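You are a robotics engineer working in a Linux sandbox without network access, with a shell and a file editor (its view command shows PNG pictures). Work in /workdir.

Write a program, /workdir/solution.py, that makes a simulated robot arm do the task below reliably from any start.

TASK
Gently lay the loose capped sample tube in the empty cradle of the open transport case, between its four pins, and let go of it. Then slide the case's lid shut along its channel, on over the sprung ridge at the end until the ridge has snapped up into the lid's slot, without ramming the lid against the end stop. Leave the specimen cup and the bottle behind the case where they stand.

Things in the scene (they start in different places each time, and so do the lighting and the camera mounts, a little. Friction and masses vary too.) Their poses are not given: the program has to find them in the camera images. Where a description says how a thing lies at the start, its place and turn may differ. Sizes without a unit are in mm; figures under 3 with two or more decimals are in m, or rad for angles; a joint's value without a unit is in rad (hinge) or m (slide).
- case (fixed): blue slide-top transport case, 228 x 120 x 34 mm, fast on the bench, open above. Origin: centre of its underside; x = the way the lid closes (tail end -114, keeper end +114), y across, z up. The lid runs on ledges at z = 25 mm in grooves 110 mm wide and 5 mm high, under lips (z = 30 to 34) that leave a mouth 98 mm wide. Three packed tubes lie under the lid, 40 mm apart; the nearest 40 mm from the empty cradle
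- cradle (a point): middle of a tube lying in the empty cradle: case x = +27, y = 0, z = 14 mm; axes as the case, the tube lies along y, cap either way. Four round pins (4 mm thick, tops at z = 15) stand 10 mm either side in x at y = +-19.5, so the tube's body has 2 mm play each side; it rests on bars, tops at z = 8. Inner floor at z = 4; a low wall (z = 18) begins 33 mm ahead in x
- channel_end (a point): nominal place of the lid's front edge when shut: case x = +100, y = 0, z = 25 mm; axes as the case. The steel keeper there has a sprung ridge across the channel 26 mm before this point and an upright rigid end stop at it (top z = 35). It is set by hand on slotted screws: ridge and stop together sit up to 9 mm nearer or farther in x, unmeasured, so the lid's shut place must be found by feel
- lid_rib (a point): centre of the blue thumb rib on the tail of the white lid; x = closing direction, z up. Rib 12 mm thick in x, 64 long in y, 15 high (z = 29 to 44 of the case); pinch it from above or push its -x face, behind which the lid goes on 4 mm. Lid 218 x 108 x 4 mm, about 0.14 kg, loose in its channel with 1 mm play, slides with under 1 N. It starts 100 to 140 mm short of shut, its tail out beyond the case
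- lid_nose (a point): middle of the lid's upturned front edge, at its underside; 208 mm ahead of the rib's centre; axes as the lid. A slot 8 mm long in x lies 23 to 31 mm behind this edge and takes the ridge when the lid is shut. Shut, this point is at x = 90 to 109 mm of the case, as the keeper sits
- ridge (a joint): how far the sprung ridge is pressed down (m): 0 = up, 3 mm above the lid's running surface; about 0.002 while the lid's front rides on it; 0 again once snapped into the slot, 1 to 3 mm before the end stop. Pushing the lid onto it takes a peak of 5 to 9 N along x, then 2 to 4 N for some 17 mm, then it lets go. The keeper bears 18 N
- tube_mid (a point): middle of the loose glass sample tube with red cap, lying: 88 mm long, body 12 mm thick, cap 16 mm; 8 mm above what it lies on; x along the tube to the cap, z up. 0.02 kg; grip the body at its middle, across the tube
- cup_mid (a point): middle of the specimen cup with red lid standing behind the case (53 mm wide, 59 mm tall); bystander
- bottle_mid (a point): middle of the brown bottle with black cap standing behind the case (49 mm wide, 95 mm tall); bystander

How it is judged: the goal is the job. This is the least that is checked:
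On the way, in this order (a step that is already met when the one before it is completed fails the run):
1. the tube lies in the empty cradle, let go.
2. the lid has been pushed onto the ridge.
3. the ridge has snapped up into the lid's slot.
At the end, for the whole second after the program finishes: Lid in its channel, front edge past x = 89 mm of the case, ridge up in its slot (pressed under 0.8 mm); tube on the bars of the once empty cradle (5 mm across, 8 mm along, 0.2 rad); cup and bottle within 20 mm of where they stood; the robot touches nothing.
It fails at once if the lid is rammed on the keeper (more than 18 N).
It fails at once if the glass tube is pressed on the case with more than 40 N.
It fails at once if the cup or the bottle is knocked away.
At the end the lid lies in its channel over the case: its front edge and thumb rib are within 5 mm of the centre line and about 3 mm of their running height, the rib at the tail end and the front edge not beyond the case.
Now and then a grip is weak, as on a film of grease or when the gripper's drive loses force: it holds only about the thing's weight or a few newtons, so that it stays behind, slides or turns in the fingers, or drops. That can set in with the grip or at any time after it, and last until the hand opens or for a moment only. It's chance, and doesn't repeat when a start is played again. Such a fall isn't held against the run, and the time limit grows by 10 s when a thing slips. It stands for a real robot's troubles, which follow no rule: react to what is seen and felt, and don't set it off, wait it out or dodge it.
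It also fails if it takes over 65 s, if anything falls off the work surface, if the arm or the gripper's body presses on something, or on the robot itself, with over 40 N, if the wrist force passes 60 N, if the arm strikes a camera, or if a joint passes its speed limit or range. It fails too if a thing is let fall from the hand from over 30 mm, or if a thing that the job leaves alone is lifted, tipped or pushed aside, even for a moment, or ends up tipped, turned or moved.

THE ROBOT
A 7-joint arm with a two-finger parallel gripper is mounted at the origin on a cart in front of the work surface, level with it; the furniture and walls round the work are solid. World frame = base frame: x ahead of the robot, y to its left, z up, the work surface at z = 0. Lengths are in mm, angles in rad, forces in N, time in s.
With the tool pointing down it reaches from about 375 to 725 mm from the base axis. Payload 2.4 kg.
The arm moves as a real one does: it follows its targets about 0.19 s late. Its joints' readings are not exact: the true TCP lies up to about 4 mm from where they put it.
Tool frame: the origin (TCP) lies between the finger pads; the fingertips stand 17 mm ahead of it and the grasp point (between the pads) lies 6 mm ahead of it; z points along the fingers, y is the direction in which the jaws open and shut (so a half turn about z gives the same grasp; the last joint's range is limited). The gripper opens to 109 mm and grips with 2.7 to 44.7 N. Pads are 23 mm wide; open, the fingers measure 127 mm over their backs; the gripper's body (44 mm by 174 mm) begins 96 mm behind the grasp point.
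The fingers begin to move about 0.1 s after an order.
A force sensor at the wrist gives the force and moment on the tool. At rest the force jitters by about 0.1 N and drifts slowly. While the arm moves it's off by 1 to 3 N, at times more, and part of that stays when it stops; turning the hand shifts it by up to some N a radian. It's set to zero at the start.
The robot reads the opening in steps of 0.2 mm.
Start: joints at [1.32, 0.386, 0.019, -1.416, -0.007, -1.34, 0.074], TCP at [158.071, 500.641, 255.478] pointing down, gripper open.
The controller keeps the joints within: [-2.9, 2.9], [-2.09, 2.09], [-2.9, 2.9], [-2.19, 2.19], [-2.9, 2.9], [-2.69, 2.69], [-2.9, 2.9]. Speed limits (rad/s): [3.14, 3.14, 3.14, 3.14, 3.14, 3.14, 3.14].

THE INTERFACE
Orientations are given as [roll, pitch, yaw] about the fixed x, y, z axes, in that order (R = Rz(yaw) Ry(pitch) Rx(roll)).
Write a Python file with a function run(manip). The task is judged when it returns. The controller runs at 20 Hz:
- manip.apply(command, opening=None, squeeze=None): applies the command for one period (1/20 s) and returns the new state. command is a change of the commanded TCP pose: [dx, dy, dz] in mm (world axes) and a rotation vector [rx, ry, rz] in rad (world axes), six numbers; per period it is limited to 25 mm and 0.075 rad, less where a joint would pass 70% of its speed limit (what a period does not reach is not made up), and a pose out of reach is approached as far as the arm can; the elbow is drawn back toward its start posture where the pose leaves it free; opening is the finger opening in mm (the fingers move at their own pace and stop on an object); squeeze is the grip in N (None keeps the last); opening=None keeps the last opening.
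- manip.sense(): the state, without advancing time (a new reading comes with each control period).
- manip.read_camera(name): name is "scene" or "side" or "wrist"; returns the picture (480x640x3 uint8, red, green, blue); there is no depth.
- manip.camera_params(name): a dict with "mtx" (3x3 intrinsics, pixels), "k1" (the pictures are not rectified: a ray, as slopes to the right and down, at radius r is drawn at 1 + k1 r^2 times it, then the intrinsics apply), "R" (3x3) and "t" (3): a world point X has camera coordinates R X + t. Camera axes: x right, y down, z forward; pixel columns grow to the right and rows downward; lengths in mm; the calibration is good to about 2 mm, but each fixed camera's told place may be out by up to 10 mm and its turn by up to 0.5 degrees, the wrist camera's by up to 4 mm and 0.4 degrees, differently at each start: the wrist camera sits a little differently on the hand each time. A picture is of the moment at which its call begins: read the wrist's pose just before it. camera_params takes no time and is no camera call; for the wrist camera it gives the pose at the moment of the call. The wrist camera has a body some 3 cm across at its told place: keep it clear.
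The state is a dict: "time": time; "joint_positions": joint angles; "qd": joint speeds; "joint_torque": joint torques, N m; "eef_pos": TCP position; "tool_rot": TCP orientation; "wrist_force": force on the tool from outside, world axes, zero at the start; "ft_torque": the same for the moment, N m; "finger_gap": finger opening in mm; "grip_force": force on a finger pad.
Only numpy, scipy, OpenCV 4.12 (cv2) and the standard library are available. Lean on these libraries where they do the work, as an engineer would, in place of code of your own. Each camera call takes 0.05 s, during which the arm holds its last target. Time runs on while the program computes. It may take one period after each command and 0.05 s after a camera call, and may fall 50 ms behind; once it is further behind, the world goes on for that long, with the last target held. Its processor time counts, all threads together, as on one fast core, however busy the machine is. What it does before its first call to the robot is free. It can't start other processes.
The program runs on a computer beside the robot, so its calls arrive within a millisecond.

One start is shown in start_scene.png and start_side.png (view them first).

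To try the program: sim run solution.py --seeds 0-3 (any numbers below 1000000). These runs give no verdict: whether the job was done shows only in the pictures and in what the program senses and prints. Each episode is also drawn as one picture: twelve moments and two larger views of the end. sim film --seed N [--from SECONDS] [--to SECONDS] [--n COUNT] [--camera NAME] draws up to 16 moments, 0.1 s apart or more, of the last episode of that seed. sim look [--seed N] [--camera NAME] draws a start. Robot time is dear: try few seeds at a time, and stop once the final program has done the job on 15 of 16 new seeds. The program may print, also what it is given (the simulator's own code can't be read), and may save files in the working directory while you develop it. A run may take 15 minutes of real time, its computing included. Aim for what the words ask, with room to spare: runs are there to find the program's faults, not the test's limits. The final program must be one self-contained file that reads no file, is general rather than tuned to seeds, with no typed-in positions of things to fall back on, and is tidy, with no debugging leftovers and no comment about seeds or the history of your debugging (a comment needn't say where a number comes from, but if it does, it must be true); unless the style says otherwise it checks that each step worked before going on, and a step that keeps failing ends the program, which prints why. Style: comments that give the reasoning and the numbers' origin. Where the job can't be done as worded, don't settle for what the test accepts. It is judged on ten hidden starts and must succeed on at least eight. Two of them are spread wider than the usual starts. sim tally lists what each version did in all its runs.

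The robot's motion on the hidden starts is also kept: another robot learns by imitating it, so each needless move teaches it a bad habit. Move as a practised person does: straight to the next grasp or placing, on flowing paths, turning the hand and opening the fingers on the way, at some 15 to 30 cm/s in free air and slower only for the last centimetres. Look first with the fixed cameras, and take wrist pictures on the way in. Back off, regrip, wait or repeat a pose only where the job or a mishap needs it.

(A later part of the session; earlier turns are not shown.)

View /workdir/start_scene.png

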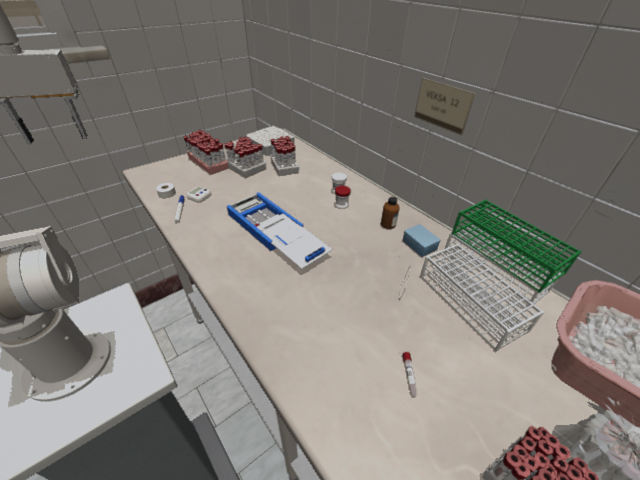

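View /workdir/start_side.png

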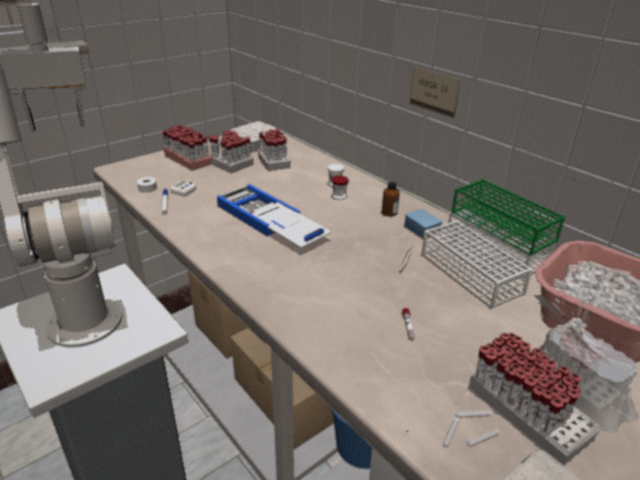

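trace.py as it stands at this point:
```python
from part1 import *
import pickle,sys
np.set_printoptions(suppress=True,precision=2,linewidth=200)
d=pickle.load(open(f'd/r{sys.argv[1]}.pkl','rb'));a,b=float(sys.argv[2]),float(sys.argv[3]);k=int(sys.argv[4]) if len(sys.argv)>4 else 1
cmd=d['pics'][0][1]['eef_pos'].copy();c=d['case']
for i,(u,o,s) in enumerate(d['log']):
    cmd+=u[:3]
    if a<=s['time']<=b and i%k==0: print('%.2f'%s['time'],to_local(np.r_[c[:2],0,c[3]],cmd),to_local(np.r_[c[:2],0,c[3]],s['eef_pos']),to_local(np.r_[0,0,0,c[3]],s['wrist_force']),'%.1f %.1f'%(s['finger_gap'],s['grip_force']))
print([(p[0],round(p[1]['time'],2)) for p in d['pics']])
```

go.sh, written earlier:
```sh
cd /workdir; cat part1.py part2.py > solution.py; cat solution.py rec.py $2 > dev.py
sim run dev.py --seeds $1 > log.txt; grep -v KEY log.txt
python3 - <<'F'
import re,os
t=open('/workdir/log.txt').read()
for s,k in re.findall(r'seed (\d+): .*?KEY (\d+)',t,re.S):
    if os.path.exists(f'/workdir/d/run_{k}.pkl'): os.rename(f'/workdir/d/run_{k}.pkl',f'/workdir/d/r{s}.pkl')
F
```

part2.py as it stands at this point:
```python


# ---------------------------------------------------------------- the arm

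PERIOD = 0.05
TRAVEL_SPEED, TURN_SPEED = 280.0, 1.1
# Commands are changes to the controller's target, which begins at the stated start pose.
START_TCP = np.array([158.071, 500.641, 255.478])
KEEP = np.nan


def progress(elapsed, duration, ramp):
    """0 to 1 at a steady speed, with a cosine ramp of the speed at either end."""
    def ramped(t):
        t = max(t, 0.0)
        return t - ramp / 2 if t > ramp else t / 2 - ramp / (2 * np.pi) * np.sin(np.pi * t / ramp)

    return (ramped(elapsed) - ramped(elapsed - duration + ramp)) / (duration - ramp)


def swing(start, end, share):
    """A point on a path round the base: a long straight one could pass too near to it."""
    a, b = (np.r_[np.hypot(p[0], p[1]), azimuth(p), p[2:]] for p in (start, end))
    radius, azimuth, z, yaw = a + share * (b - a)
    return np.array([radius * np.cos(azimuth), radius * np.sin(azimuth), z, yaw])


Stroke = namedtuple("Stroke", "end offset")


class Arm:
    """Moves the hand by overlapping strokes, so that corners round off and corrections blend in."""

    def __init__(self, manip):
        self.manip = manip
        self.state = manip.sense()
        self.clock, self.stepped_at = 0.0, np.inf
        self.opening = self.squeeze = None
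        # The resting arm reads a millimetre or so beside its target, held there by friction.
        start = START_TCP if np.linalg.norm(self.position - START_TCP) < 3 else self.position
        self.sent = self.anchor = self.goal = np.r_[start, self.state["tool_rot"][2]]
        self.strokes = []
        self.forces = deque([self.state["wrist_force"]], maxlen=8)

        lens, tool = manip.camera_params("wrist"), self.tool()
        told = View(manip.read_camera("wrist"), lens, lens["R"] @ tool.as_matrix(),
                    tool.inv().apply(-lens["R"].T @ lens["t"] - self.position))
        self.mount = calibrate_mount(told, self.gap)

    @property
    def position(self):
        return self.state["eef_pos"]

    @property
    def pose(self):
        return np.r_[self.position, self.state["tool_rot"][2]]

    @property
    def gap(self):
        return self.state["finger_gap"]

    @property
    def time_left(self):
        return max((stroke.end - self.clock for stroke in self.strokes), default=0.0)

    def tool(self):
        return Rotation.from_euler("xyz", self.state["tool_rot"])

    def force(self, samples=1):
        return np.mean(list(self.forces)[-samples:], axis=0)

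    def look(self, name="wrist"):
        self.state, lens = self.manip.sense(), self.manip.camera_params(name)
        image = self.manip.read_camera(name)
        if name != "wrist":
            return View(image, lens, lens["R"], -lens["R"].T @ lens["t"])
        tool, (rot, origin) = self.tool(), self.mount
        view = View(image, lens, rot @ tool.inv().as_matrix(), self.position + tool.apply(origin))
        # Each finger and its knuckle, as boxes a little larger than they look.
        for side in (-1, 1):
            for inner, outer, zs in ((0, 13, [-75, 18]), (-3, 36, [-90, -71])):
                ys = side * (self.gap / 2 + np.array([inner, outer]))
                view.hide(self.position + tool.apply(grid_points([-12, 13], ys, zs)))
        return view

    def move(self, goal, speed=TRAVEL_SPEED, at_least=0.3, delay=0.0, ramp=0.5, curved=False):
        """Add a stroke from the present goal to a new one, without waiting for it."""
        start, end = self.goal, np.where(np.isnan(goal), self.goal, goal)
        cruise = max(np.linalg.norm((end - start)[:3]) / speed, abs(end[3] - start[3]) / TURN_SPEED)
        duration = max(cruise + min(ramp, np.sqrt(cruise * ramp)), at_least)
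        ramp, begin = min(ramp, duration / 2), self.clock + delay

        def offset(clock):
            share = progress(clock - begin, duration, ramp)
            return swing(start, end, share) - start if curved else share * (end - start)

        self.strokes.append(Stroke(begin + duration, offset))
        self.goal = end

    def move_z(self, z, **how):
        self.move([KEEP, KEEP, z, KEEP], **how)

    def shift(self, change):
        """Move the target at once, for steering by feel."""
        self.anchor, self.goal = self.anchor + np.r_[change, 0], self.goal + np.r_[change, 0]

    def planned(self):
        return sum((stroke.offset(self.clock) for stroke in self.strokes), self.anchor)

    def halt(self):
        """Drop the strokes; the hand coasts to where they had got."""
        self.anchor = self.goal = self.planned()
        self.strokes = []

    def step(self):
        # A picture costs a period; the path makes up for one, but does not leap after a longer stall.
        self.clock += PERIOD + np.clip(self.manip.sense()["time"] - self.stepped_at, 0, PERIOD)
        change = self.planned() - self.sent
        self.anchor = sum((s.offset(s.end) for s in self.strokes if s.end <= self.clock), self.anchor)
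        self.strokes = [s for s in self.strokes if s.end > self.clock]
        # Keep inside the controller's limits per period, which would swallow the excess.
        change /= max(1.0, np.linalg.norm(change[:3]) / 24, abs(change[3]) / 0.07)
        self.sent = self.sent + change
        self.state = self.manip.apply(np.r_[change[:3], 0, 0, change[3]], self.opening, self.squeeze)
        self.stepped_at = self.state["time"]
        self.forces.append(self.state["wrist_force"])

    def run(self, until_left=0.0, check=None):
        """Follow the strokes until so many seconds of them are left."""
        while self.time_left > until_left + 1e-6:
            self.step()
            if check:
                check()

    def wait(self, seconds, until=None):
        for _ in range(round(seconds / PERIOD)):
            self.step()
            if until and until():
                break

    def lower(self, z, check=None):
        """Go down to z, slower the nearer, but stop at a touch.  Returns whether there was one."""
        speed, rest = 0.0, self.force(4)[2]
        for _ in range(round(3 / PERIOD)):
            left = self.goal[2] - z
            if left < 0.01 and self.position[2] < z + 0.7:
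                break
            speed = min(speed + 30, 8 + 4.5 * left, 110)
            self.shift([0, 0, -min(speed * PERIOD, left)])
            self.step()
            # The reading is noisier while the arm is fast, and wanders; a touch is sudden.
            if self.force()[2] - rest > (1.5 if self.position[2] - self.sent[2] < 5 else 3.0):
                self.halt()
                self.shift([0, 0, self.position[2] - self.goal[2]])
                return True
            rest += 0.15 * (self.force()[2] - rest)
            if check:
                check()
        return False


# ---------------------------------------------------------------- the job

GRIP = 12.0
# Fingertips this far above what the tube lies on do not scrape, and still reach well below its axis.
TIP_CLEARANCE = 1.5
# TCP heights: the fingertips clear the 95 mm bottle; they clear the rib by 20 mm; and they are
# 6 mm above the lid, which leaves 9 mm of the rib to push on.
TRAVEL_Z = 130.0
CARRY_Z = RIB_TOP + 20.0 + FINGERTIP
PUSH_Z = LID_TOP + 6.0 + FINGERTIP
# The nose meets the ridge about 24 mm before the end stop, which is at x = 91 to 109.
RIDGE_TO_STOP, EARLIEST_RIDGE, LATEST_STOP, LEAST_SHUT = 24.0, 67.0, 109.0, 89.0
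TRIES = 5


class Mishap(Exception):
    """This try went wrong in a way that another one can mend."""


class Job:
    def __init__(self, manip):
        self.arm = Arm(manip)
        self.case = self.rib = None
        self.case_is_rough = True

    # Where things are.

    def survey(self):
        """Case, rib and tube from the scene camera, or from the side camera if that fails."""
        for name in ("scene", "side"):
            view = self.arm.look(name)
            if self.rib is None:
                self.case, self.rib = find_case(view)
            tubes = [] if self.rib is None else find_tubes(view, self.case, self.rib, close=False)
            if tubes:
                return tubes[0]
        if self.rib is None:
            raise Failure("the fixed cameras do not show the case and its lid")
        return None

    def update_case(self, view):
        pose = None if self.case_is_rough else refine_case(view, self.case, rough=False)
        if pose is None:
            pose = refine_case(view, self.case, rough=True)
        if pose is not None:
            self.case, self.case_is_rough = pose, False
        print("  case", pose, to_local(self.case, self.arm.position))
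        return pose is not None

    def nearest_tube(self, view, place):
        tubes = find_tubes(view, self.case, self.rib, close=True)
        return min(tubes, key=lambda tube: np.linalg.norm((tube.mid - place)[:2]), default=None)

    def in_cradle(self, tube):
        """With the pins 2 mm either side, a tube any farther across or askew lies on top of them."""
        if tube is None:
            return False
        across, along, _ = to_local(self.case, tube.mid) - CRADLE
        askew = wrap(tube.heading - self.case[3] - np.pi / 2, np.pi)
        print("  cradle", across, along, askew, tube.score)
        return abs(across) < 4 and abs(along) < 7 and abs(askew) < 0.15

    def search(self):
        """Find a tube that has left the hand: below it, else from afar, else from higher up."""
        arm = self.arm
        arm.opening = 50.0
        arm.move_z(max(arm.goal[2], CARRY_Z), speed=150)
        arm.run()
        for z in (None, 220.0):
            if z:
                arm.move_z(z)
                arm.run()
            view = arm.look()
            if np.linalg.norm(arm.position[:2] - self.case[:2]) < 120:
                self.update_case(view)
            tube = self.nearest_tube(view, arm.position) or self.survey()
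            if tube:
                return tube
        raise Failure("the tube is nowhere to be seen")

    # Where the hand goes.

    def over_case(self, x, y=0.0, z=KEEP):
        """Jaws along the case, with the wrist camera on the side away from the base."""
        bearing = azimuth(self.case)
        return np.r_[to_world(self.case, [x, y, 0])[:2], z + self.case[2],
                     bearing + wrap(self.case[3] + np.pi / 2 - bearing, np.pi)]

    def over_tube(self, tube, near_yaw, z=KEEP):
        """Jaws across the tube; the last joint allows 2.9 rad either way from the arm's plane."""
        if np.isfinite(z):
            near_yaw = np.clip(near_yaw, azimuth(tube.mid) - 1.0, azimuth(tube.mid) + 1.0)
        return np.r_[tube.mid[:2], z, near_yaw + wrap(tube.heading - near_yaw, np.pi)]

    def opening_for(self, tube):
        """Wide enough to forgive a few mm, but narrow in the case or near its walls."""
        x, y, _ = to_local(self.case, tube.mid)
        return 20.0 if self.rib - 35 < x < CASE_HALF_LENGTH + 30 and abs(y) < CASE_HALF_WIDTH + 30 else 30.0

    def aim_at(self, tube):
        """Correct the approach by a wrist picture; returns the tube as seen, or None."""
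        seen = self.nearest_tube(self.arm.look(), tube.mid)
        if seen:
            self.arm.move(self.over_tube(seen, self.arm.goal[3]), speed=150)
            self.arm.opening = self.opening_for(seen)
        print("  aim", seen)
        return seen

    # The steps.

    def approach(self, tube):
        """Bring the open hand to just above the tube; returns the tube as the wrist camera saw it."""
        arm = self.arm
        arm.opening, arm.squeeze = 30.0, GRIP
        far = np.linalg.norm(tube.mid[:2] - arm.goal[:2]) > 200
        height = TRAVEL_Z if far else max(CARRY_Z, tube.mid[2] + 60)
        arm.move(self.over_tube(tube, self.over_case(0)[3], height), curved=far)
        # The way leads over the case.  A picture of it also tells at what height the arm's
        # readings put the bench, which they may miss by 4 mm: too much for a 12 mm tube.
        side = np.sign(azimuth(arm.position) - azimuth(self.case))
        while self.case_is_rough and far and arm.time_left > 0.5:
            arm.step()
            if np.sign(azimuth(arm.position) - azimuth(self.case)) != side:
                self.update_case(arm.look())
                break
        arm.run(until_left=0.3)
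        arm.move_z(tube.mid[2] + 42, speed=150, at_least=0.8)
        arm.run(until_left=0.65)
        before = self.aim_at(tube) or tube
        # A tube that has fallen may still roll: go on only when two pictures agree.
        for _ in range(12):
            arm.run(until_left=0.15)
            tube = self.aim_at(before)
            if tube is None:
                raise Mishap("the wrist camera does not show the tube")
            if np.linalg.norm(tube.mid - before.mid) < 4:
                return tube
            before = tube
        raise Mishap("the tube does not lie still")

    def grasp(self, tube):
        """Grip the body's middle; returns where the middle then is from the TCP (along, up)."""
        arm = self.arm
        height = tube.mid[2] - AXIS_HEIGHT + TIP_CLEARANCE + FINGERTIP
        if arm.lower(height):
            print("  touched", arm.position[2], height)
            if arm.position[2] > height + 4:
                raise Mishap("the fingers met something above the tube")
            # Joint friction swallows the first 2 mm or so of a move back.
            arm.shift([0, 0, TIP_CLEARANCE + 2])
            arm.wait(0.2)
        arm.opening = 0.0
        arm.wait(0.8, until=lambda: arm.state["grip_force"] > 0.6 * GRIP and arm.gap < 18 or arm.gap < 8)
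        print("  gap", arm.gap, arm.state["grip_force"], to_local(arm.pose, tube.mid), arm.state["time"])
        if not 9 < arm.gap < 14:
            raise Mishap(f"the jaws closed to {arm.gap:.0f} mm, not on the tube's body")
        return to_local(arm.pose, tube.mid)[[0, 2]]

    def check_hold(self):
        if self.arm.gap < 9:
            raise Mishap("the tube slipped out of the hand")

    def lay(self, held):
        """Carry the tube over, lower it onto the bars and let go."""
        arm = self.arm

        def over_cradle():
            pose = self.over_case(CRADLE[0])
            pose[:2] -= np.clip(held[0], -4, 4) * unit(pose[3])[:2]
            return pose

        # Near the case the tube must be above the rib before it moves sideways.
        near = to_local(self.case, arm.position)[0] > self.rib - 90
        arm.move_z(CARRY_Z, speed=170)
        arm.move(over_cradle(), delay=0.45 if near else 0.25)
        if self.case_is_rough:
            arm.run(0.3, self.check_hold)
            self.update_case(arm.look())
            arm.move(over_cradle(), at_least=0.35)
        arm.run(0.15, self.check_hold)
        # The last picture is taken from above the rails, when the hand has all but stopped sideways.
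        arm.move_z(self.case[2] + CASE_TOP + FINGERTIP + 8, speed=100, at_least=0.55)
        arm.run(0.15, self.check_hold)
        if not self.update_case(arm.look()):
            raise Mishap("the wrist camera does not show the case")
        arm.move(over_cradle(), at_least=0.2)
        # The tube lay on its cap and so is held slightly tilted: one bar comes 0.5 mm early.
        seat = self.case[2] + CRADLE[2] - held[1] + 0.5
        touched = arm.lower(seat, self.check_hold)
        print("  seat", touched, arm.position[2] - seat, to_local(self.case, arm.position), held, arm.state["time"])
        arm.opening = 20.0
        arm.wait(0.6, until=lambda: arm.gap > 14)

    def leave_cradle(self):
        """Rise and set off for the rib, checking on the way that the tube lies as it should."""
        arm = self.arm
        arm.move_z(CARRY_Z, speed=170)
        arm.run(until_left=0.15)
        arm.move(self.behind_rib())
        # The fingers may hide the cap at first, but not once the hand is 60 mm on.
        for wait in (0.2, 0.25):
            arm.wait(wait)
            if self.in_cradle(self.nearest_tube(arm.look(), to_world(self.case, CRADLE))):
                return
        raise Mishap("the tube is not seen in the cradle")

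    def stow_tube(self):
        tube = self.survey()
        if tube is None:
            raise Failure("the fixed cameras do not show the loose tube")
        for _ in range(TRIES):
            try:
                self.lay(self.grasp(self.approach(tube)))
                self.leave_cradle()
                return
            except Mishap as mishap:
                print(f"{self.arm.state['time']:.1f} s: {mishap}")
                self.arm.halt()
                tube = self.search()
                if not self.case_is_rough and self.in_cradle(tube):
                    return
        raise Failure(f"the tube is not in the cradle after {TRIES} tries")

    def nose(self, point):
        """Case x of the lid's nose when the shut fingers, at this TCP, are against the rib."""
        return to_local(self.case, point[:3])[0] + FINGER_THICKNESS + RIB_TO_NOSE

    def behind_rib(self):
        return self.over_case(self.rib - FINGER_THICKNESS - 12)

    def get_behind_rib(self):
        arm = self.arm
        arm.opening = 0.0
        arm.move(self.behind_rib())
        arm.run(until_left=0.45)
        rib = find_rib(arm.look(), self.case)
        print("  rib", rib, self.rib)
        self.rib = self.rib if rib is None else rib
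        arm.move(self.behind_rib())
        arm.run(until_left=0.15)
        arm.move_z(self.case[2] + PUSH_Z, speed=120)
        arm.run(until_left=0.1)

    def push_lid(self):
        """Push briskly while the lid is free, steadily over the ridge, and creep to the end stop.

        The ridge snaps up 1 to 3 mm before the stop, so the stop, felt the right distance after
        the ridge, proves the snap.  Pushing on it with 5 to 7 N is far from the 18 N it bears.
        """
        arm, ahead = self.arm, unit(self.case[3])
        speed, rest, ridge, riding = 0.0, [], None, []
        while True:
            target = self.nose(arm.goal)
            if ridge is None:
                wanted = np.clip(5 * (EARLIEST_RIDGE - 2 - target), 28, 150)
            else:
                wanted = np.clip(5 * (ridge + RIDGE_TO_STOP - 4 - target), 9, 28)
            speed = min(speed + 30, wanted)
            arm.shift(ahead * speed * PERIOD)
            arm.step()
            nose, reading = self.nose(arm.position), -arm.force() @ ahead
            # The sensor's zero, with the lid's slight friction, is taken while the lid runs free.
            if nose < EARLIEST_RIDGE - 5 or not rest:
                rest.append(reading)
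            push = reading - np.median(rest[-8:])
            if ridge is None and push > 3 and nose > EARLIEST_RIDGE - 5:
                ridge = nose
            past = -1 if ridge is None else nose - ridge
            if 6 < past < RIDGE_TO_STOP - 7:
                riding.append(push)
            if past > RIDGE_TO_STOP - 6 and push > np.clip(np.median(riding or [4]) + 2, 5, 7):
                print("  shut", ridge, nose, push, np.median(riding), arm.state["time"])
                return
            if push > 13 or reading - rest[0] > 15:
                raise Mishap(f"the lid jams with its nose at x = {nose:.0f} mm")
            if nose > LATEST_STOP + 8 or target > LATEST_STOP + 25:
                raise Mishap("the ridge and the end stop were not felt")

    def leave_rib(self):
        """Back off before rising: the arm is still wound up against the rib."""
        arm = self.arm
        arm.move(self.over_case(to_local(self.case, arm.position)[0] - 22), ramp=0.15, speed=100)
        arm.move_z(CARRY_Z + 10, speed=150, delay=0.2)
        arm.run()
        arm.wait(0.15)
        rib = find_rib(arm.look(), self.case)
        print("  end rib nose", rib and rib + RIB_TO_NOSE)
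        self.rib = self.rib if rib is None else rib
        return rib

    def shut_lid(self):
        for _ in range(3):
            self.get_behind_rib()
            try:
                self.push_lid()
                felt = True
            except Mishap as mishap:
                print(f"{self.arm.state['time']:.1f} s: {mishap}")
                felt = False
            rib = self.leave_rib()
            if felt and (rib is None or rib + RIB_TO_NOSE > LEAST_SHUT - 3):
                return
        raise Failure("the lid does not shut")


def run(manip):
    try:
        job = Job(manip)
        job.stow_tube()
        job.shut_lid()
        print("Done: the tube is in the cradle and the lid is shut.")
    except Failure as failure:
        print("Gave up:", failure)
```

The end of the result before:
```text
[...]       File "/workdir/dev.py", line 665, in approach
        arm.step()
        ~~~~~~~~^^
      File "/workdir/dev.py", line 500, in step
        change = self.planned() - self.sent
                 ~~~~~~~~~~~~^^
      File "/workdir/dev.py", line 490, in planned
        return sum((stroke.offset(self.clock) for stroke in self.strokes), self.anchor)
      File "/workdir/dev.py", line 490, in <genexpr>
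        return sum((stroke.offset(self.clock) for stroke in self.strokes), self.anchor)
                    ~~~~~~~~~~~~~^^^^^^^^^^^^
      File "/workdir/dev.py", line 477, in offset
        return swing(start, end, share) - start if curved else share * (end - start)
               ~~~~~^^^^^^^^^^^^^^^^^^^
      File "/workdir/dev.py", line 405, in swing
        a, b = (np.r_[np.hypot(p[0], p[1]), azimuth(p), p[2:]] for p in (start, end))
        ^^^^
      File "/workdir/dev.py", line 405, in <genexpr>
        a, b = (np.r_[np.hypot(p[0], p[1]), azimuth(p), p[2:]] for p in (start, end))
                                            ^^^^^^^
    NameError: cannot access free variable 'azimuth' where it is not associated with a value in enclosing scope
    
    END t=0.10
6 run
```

```bash
cd /workdir; sed -i 's/radius, azimuth, z, yaw = /radius, bearing, z, yaw = /; s/radius \* np.cos(azimuth), radius \* np.sin(azimuth)/radius * np.cos(bearing), radius * np.sin(bearing)/' part2.py; wc -l part?.py; grep -ho '^ *def [a-z_]*' part?.py | sort | uniq -d; bash go.sh 5
```

```text
  382 part1.py
  474 part2.py
  856 total
    def __init__
seed 5: ran (17.4 s)
  peaks (forces smoothed over 0.04 s; joint_speed as a share of its limit): {'wrist_N': 7.56, 'joint_speed': 0.2}
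  printed:
      case [510.09 214.9   -1.69   1.47] [-11.06  -7.33 192.05]
      aim Tube(mid=array([ 524.17, -237.28,    5.31]), heading=np.float64(5.275257664152861), score=np.float32(0.35682005))
      aim Tube(mid=array([ 524.61, -236.91,    5.31]), heading=np.float64(5.275257664152861), score=np.float32(0.35355774))
      gap 11.607 12.406237050297477 [ -1.01   4.44 -10.28] 5.4
      case [510.76 215.99  -1.8    1.47] [26.46 -2.16 72.54]
      seat False 0.45486028449805005 [27.   -1.01 25.23] [ -1.01 -10.28] 9.15
      cradle -0.7333239684208515 -1.1596966231426653 -0.0018479750649138538 0.36814526
      rib -240.0 -233.5
      shut 69.73656662295235 92.55038349773469 5.898398924405169 2.521151392062828 15.0
      end rib nose 91.5
    Done: the tube is in the cradle and the lid is shut.
    END t=16.05
seed 5 drawn, picture: /workdir/pics/film_35_5.png
1 run
```

```bash
cd /workdir; python3 trace.py 5 3.3 6.2;  python3 trace.py 5 7.3 16.1 2
```

```text
3.30 [-430.16  -67.65  132.56] [-382.2   -79.22  140.07] [-1.18 -1.88  2.28] 30.1 0.0
3.35 [-438.72  -65.58  131.37] [-397.98  -76.61  138.15] [-0.88 -2.59  0.77] 30.1 0.0
3.40 [-444.8   -64.03  130.14] [-413.51  -73.46  136.49] [-3.24 -1.16 -0.48] 30.1 0.0
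3.45 [-448.58  -63.02  128.53] [-425.08  -70.92  135.05] [-1.74 -0.96 -0.08] 30.1 0.0
3.50 [-450.49  -62.51  126.22] [-434.91  -68.66  133.82] [-2.32 -1.24 -0.61] 30.1 0.0
3.55 [-451.11  -62.34  122.98] [-442.49  -67.2   132.72] [-2.92 -1.96  0.11] 30.1 0.0
3.60 [-451.16  -62.32  118.64] [-447.43  -66.66  131.26] [-1.57 -1.14  0.24] 30.1 0.0
3.65 [-451.16  -62.32  113.19] [-450.02  -66.09  128.76] [-1.2  -1.58 -0.29] 30.1 0.0
3.70 [-451.16  -62.32  106.8 ] [-451.07  -65.49  125.23] [-1.26 -2.05  0.36] 30.1 0.0
3.80 [-450.91  -61.62   92.28] [-450.99  -64.38  116.01] [-1.95 -2.18 -0.43] 30.1 0.0
3.85 [-450.51  -60.51   84.78] [-450.61  -63.74  111.37] [-1.96 -1.37  0.71] 30.1 0.0
3.90 [-450.09  -59.37   77.39] [-450.77  -63.83  104.72] [-0.85 -2.17 -0.73] 30.1 0.0
3.95 [-449.86  -58.71   70.42] [-450.85  -63.72   97.17] [-1.42 -1.39  0.41] 30.1 0.0
4.00 [-449.81  -58.58   64.2 ] [-450.54  -63.21   89.57] [-1.24 -2.78 -0.06] 30.1 0.0
4.05 [-449.81  -58.58   58.97] [-449.99  -62.15   82.19] [-1.85 -2.71  0.67] 30.1 0.0
4.10 [-449.81  -58.58   54.87] [-449.27  -60.86   75.27] [-1.68 -1.44  0.1 ] 30.1 0.0
4.15 [-449.81  -58.58   51.93] [-448.85  -60.42   68.94] [-1.8  -1.57 -0.41] 30.1 0.0
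4.20 [-449.81  -58.58   50.09] [-448.4   -60.4    63.48] [-1.78 -1.6   0.02] 30.1 0.0
4.30 [-449.73  -58.66   47.31] [-447.95  -60.29   55.59] [-1.61 -1.25  0.18] 30.1 0.0
4.35 [-449.6   -58.78   44.28] [-448.14  -60.3    53.22] [-1.26 -2.13  0.57] 30.1 0.0
4.40 [-449.47  -58.9    39.78] [-448.38  -60.41   51.02] [-1.54 -2.47  0.65] 30.1 0.0
4.45 [-449.4   -58.96   34.28] [-448.59  -60.49   48.46] [-0.79 -2.03  0.88] 30.1 0.0
4.50 [-449.39  -58.97   29.9 ] [-448.78  -60.57   45.19] [-1.3  -1.78  0.36] 30.1 0.0
4.55 [-449.39  -58.97   26.51] [-448.85  -60.54   41.17] [-2.11 -1.46  0.29] 30.1 0.0
4.60 [-449.39  -58.97   23.87] [-448.87  -60.42   36.89] [-1.53 -2.12 -0.02] 30.1 0.0
4.65 [-449.39  -58.97   21.84] [-448.89  -60.3    32.85] [-1.02 -2.22 -0.41] 30.1 0.0
4.70 [-449.39  -58.97   20.25] [-448.94  -60.2    29.32] [-1.64 -1.85  0.  ] 30.1 0.0
4.75 [-449.39  -58.97   19.03] [-449.01  -60.17   26.38] [-0.98 -1.65  0.05] 30.1 0.0
4.80 [-449.39  -58.97   18.08] [-449.06  -60.17   23.99] [-1.58 -1.64 -0.69] 30.1 0.0
4.85 [-449.39  -58.97   17.34] [-449.1   -60.18   22.07] [-1.2  -1.32 -0.28] 30.1 0.0
4.90 [-449.39  -58.97   16.77] [-449.13  -60.21   20.56] [-1.22 -1.67 -0.26] 30.1 0.0
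4.95 [-449.39  -58.97   16.59] [-449.15  -60.23   19.37] [-1.21 -1.44  0.02] 30.1 0.0
5.00 [-449.39  -58.97   16.59] [-449.15  -60.25   18.46] [-1.39 -1.52  0.09] 30.1 0.0
5.05 [-449.39  -58.97   16.59] [-449.14  -60.26   17.81] [-1.14 -1.63  0.08] 30.1 0.0
5.10 [-449.39  -58.97   16.59] [-449.15  -60.22   17.22] [-0.85 -1.97  0.08] 30.1 0.0
5.15 [-449.39  -58.97   16.59] [-449.12  -60.12   16.68] [-1.08 -2.04  0.56] 30.1 0.0
5.20 [-449.39  -58.97   16.59] [-449.09  -59.99   16.18] [-1.4  -1.75  0.36] 30.1 0.0
5.25 [-449.39  -58.97   16.59] [-449.08  -59.8    15.7 ] [-0.78 -2.56  1.83] 26.9 1.2
5.30 [-449.39  -58.97   16.59] [-450.62  -57.99   15.56] [-2.91  2.65  6.87] 21.0 3.9
5.35 [-449.39  -58.97   16.59] [-452.01  -57.52   15.57] [-1.76  1.44  4.65] 14.2 2.6
5.40 [-449.39  -58.97   16.59] [-452.62  -57.42   15.58] [-2.81  1.13  2.87] 11.6 12.4
5.45 [-449.39  -58.97   16.69] [-451.86  -58.71   15.63] [-2.59 -0.88  0.95] 11.6 12.1
5.50 [-449.39  -58.97   17.35] [-450.64  -59.82   15.67] [-2.65 -1.55  0.84] 11.6 12.1
5.55 [-449.39  -58.97   19.08] [-449.06  -60.49   15.74] [-1.72 -2.41 -0.66] 11.4 12.0
5.60 [-449.39  -58.97   22.18] [-448.22  -60.8    16.04] [-1.81 -2.38 -0.8 ] 11.4 12.0
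5.65 [-449.39  -58.97   26.8 ] [-447.61  -60.94   17.06] [-1.83 -1.57 -0.95] 11.4 12.0
5.70 [-449.28  -58.96   32.83] [-447.07  -60.74   18.83] [-1.9  -2.44 -0.67] 11.4 12.0
5.75 [-448.5   -58.86   39.96] [-446.56  -60.18   21.49] [-1.09 -2.18 -0.57] 11.4 12.0
5.80 [-446.44  -58.6    47.73] [-446.04  -59.3    25.41] [-1.83 -1.18 -0.28] 11.4 12.0
5.85 [-442.64  -58.12   55.56] [-445.95  -59.32   30.8 ] [-1.99 -2.6   0.42] 11.4 12.0
5.90 [-436.77  -57.39   62.9 ] [-445.91  -59.44   37.35] [-1.83 -1.71 -0.05] 11.4 12.0
5.95 [-428.75  -56.38   69.23] [-445.83  -59.46   44.51] [-1.76 -1.48  0.07] 11.4 12.0
6.00 [-418.66  -55.11   74.21] [-445.5   -58.93   51.97] [-3.72 -1.99 -0.27] 11.4 12.0
6.05 [-406.82  -53.62   77.68] [-440.56  -58.38   59.49] [-3.73 -2.18  0.23] 11.4 12.0
6.10 [-393.72  -51.97   79.71] [-432.46  -59.13   66.01] [-2.03 -1.28  0.21] 11.4 12.0
6.15 [-379.94  -50.23   80.6 ] [-422.95  -58.71   71.25] [-1.81 -1.88  0.13] 11.4 12.0
6.20 [-366.05  -48.48   80.78] [-411.63  -57.26   75.06] [-2.58 -1.42  0.09] 11.4 12.0
[('wrist', 0.0), ('scene', 0.05), ('wrist', 2.1), ('wrist', 3.7), ('wrist', 4.2), ('wrist', 8.2), ('wrist', 10.15), ('wrist', 11.05), ('wrist', 16.0), ('wrist', 16.05)]
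7.30 [-60.46 -10.02  80.78] [-108.61  -16.95   83.35] [-1.19 -1.64  0.39] 11.4 12.0
7.40 [-32.74  -6.53  80.78] [-80.75 -13.38  83.61] [-2.67 -2.31  0.41] 11.4 12.0
7.50 [-7.33 -3.33 80.78] [-52.99  -9.8   83.69] [-0.88 -3.28  0.03] 11.4 12.0
7.60 [11.55 -0.96 80.78] [-25.6   -5.93  83.73] [-0.89 -1.83 -0.51] 11.4 12.0
7.70 [22.01  0.36 80.78] [-1.7  -3.34 83.66] [-0.85 -1.8  -0.27] 11.4 12.0
7.80 [25.35  0.78 80.68] [13.85 -1.45 83.  ] [ 0.05 -1.68  0.3 ] 11.4 12.0
7.90 [25.54  0.8  78.43] [21.72 -0.56 82.1 ] [ 0.11 -2.    0.02] 11.4 12.0
8.00 [25.54  0.8  72.19] [24.95 -0.12 80.41] [-0.15 -1.94 -0.32] 11.4 12.0
8.10 [25.54  0.8  64.25] [25.28 -0.27 76.73] [-0.28 -1.66  0.07] 11.4 12.0
8.20 [25.54  0.8  58.71] [26.46 -2.16 70.73] [-0.49 -1.51 -0.32] 11.4 12.0
8.35 [26.58  0.34 52.59] [25.34 -0.45 61.78] [-0.99 -1.32  0.26] 11.4 12.0
8.45 [26.69  0.3  42.59] [25.99 -1.   56.82] [-0.2  -1.95  0.01] 11.4 12.0
8.55 [26.69  0.3  33.96] [26.64 -1.13 49.4 ] [ 0.26 -2.07 -0.02] 11.4 12.0
8.65 [26.69  0.3  28.77] [26.79 -0.92 40.68] [-0.11 -2.26 -0.26] 11.4 12.0
8.75 [26.69  0.3  25.66] [26.85 -0.83 33.68] [-0.57 -2.18 -0.2 ] 11.4 12.0
8.85 [26.69  0.3  23.79] [26.91 -0.88 28.97] [-0.81 -1.75  0.02] 11.4 12.0
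8.95 [26.69  0.3  22.75] [26.97 -0.95 26.  ] [-0.29 -1.48 -0.02] 11.4 12.0
9.05 [26.69  0.3  22.75] [27.   -0.99 24.21] [-0.43 -1.57 -0.06] 11.4 12.0
9.15 [26.69  0.3  22.75] [27.   -1.01 23.43] [-0.26 -1.72  0.3 ] 11.4 12.0
9.25 [26.69  0.3  22.75] [26.92 -0.89 23.09] [-0.29 -1.83  0.27] 11.4 12.0
9.35 [26.69  0.3  22.86] [26.79 -0.73 22.91] [-0.31 -1.98  0.64] 18.1 0.0
9.45 [26.69  0.3  25.53] [26.66 -0.52 22.82] [-0.52 -1.61  0.22] 19.7 0.0
9.55 [26.69  0.3  33.93] [26.33  0.04 22.97] [-0.41 -1.7  -0.05] 20.0 0.0
9.65 [26.69  0.3  47.6 ] [25.82  0.79 26.51] [-0.63 -2.16 -0.21] 20.0 0.0
9.75 [26.69  0.3  62.63] [26.15 -0.01 37.04] [-0.97 -2.15 -0.37] 20.0 0.0
9.85 [26.69  0.3  74.21] [26.6  -0.77 51.12] [-0.8  -1.77  0.43] 20.0 0.0
9.95 [26.69  0.3  79.81] [26.96 -1.23 64.62] [-0.42 -1.22 -0.01] 20.0 0.0
10.05 [25.79  0.3  80.78] [27.09 -1.33 74.05] [-0.44 -1.51  0.81] 20.0 0.0
10.15 [19.88  0.32 80.78] [26.87 -0.98 78.55] [-0.37 -1.93  0.11] 20.0 0.0
10.30 [-4.28  0.41 80.78] [24.39 -2.28 81.21] [ 1.5  -2.97 -0.69] 20.0 0.0
10.40 [-29.42   0.5   80.78] [10.66 -1.38 81.19] [ 0.21 -0.94 -0.01] 11.0 0.0
10.50 [-57.31   0.6   80.78] [-10.79  -1.76  81.28] [ 0.59 -1.42  0.29] 1.6 0.0
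10.60 [-85.31   0.7   80.78] [-36.15  -2.16  81.44] [ 0.08 -1.23  0.03] 0.5 0.0
10.70 [-113.31    0.8    80.78] [-63.48  -2.33  81.54] [-0.68 -0.86  0.01] 0.5 0.0
10.80 [-141.31    0.9    80.78] [-91.52  -1.98  81.6 ] [-0.01 -2.55 -0.17] 0.5 0.0
10.90 [-169.31    1.     80.78] [-119.78   -1.23   81.61] [-0.4  -0.41  0.21] 0.5 0.0
11.00 [-197.23    1.1    80.78] [-147.72   -1.2    81.64] [-0.22 -1.8   0.42] 0.5 0.0
11.15 [-234.28    1.23   80.78] [-189.41   -1.11   81.67] [-0.08 -2.25 -0.37] 0.5 0.0
11.25 [-252.7     1.29   80.78] [-213.85   -0.98   81.64] [ 0.14 -1.58 -0.03] 0.5 0.0
11.35 [-260.26    1.31   80.78] [-237.01   -0.69   81.64] [-0.33 -2.06 -0.13] 0.5 0.0
11.45 [-261.31    1.31   79.96] [-255.69   -0.12   81.84] [-1.39 -1.08  0.35] 0.5 0.0
11.55 [-261.31    1.31   75.13] [-260.5    -0.13   81.28] [-1.64 -1.66  0.23] 0.5 0.0
11.65 [-261.31    1.31   66.13] [-258.38   -1.06   79.73] [-0.61 -2.12  0.98] 0.5 0.0
11.75 [-261.31    1.31   56.77] [-258.42   -0.62   73.44] [-1.01 -0.87 -0.24] 0.5 0.0
11.85 [-261.31    1.31   51.21] [-259.33   -0.29   64.59] [-0.85 -1.78  0.5 ] 0.5 0.0
11.95 [-259.81    1.31   49.98] [-260.01    0.04   56.94] [-0.53 -1.55 -0.37] 0.5 0.0
12.05 [-252.31    1.31   49.98] [-260.64    0.11   52.67] [-0.3  -1.77 -0.12] 0.5 0.0
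12.15 [-238.81    1.31   49.98] [-259.37    0.09   51.14] [-1.82 -1.47  0.79] 0.5 0.0
12.25 [-223.81    1.31   49.98] [-249.6     0.24   50.43] [-2.09 -1.8   0.85] 0.5 0.4
12.35 [-208.81    1.31   49.98] [-236.03    1.01   49.83] [-1.45 -1.55  0.78] 0.5 0.4
12.45 [-193.81    1.31   49.98] [-220.27    0.86   49.75] [-1.7  -1.84 -0.12] 0.5 0.3
12.55 [-179.31    1.31   49.98] [-205.03    0.49   49.91] [-1.14 -1.58 -0.6 ] 0.5 0.1
12.65 [-170.12    1.31   49.98] [-190.1     0.3    49.99] [-1.17 -1.9  -0.42] 0.5 0.1
12.75 [-164.95    1.31   49.98] [-176.26    0.5    50.04] [-0.6  -2.   -0.28] 0.5 0.1
12.85 [-161.89    1.31   49.98] [-167.47    0.18   50.09] [-1.42 -2.15  0.16] 0.5 0.0
12.95 [-159.09    1.31   49.98] [-163.16    0.39   50.1 ] [-1.09 -1.81 -0.27] 0.5 0.2
13.05 [-156.29    1.31   49.98] [-160.23    0.36   50.1 ] [-0.71 -1.62 -0.26] 0.5 0.1
13.15 [-153.49    1.31   49.98] [-157.96    0.2    50.11] [-0.87 -1.29 -0.48] 0.5 0.1
13.25 [-150.69    1.31   49.98] [-156.25   -0.1    50.12] [-0.91 -1.59 -0.3 ] 0.5 0.2
13.35 [-147.89    1.31   49.98] [-155.16   -0.36   50.14] [-2.09 -1.79 -0.47] 0.5 0.4
13.45 [-145.09    1.31   49.98] [-153.67   -0.43   50.19] [-3.41 -1.56 -0.9 ] 0.5 1.6
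13.55 [-142.29    1.31   49.98] [-153.26   -0.58   50.4 ] [-5.67 -1.4  -0.53] 0.5 2.2
13.65 [-139.49    1.31   49.98] [-151.32   -0.3    50.37] [-9.35 -1.7  -0.32] 0.5 4.0
13.75 [-136.96    1.31   49.98] [-145.22   -0.47   50.32] [-3.84 -2.28 -0.43] 0.5 1.5
13.85 [-135.48    1.31   49.98] [-140.06   -0.35   50.28] [-3.52 -1.61 -0.21] 0.5 1.4
13.95 [-134.55    1.31   49.98] [-136.01   -0.08   50.21] [-3.37 -1.79  0.28] 0.5 1.4
14.05 [-133.65    1.31   49.98] [-134.06    0.01   50.21] [-3.43 -1.91  0.08] 0.5 1.3
14.15 [-132.75    1.31   49.98] [-130.93    0.31   50.11] [ 1.53 -0.59 -0.02] 0.5 0.0
14.25 [-131.85    1.31   49.98] [-130.69    0.4    50.14] [-1.9  -1.9   0.44] 0.5 0.7
14.35 [-130.95    1.31   49.98] [-130.69    0.38   50.13] [-1.94 -1.55  0.08] 0.5 0.7
14.45 [-130.05    1.31   49.98] [-130.67    0.2    50.15] [-2.09 -1.32  0.09] 0.5 0.7
14.55 [-129.15    1.31   49.98] [-130.64   -0.04   50.18] [-2.53 -1.45  0.19] 0.5 1.0
14.65 [-128.25    1.31   49.98] [-130.6    -0.06   50.18] [-3.31 -1.61  0.1 ] 0.5 1.4
14.75 [-127.35    1.31   49.98] [-130.58   -0.17   50.21] [-3.45 -1.26 -0.43] 0.5 1.4
14.85 [-126.45    1.31   49.98] [-130.58   -0.28   50.25] [-3.5  -1.17 -0.58] 0.5 1.4
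14.95 [-125.55    1.31   49.98] [-130.5    -0.25   50.31] [-5.58 -1.26 -0.47] 0.5 2.4
15.05 [-125.54    1.31   49.98] [-130.42   -0.1    50.25] [-7.66 -1.11 -0.07] 0.5 3.5
15.15 [-132.6     1.31   49.98] [-130.4    -0.06   50.24] [-8.23 -1.22  0.09] 0.5 3.8
15.25 [-142.6     1.31   50.1 ] [-130.6    -0.51   50.17] [-3.46 -0.04  1.49] 0.5 1.4
15.35 [-151.32    1.31   53.07] [-130.83   -0.6    49.23] [ 0.46 -1.56 -0.74] 0.5 0.1
15.45 [-152.76    1.31   61.76] [-136.68    0.68   50.57] [-0.28 -1.42 -0.37] 0.5 0.0
15.55 [-152.76    1.31   74.12] [-145.95    0.29   55.93] [-0.17 -1.35 -0.73] 0.5 0.0
15.65 [-152.76    1.31   84.84] [-150.8     1.72   65.1 ] [-1.13 -1.63 -0.35] 0.5 0.0
15.75 [-152.76    1.31   90.05] [-151.57    0.69   76.28] [-0.35 -1.39 -0.25] 0.5 0.0
15.85 [-152.76    1.31   90.78] [-151.93    0.15   84.72] [-0.83 -2.13  0.09] 0.5 0.0
15.95 [-152.76    1.31   90.78] [-152.24    0.08   88.81] [-0.53 -1.21 -0.13] 0.5 0.0
[('wrist', 0.0), ('scene', 0.05), ('wrist', 2.1), ('wrist', 3.7), ('wrist', 4.2), ('wrist', 8.2), ('wrist', 10.15), ('wrist', 11.05), ('wrist', 16.0), ('wrist', 16.05)]
```

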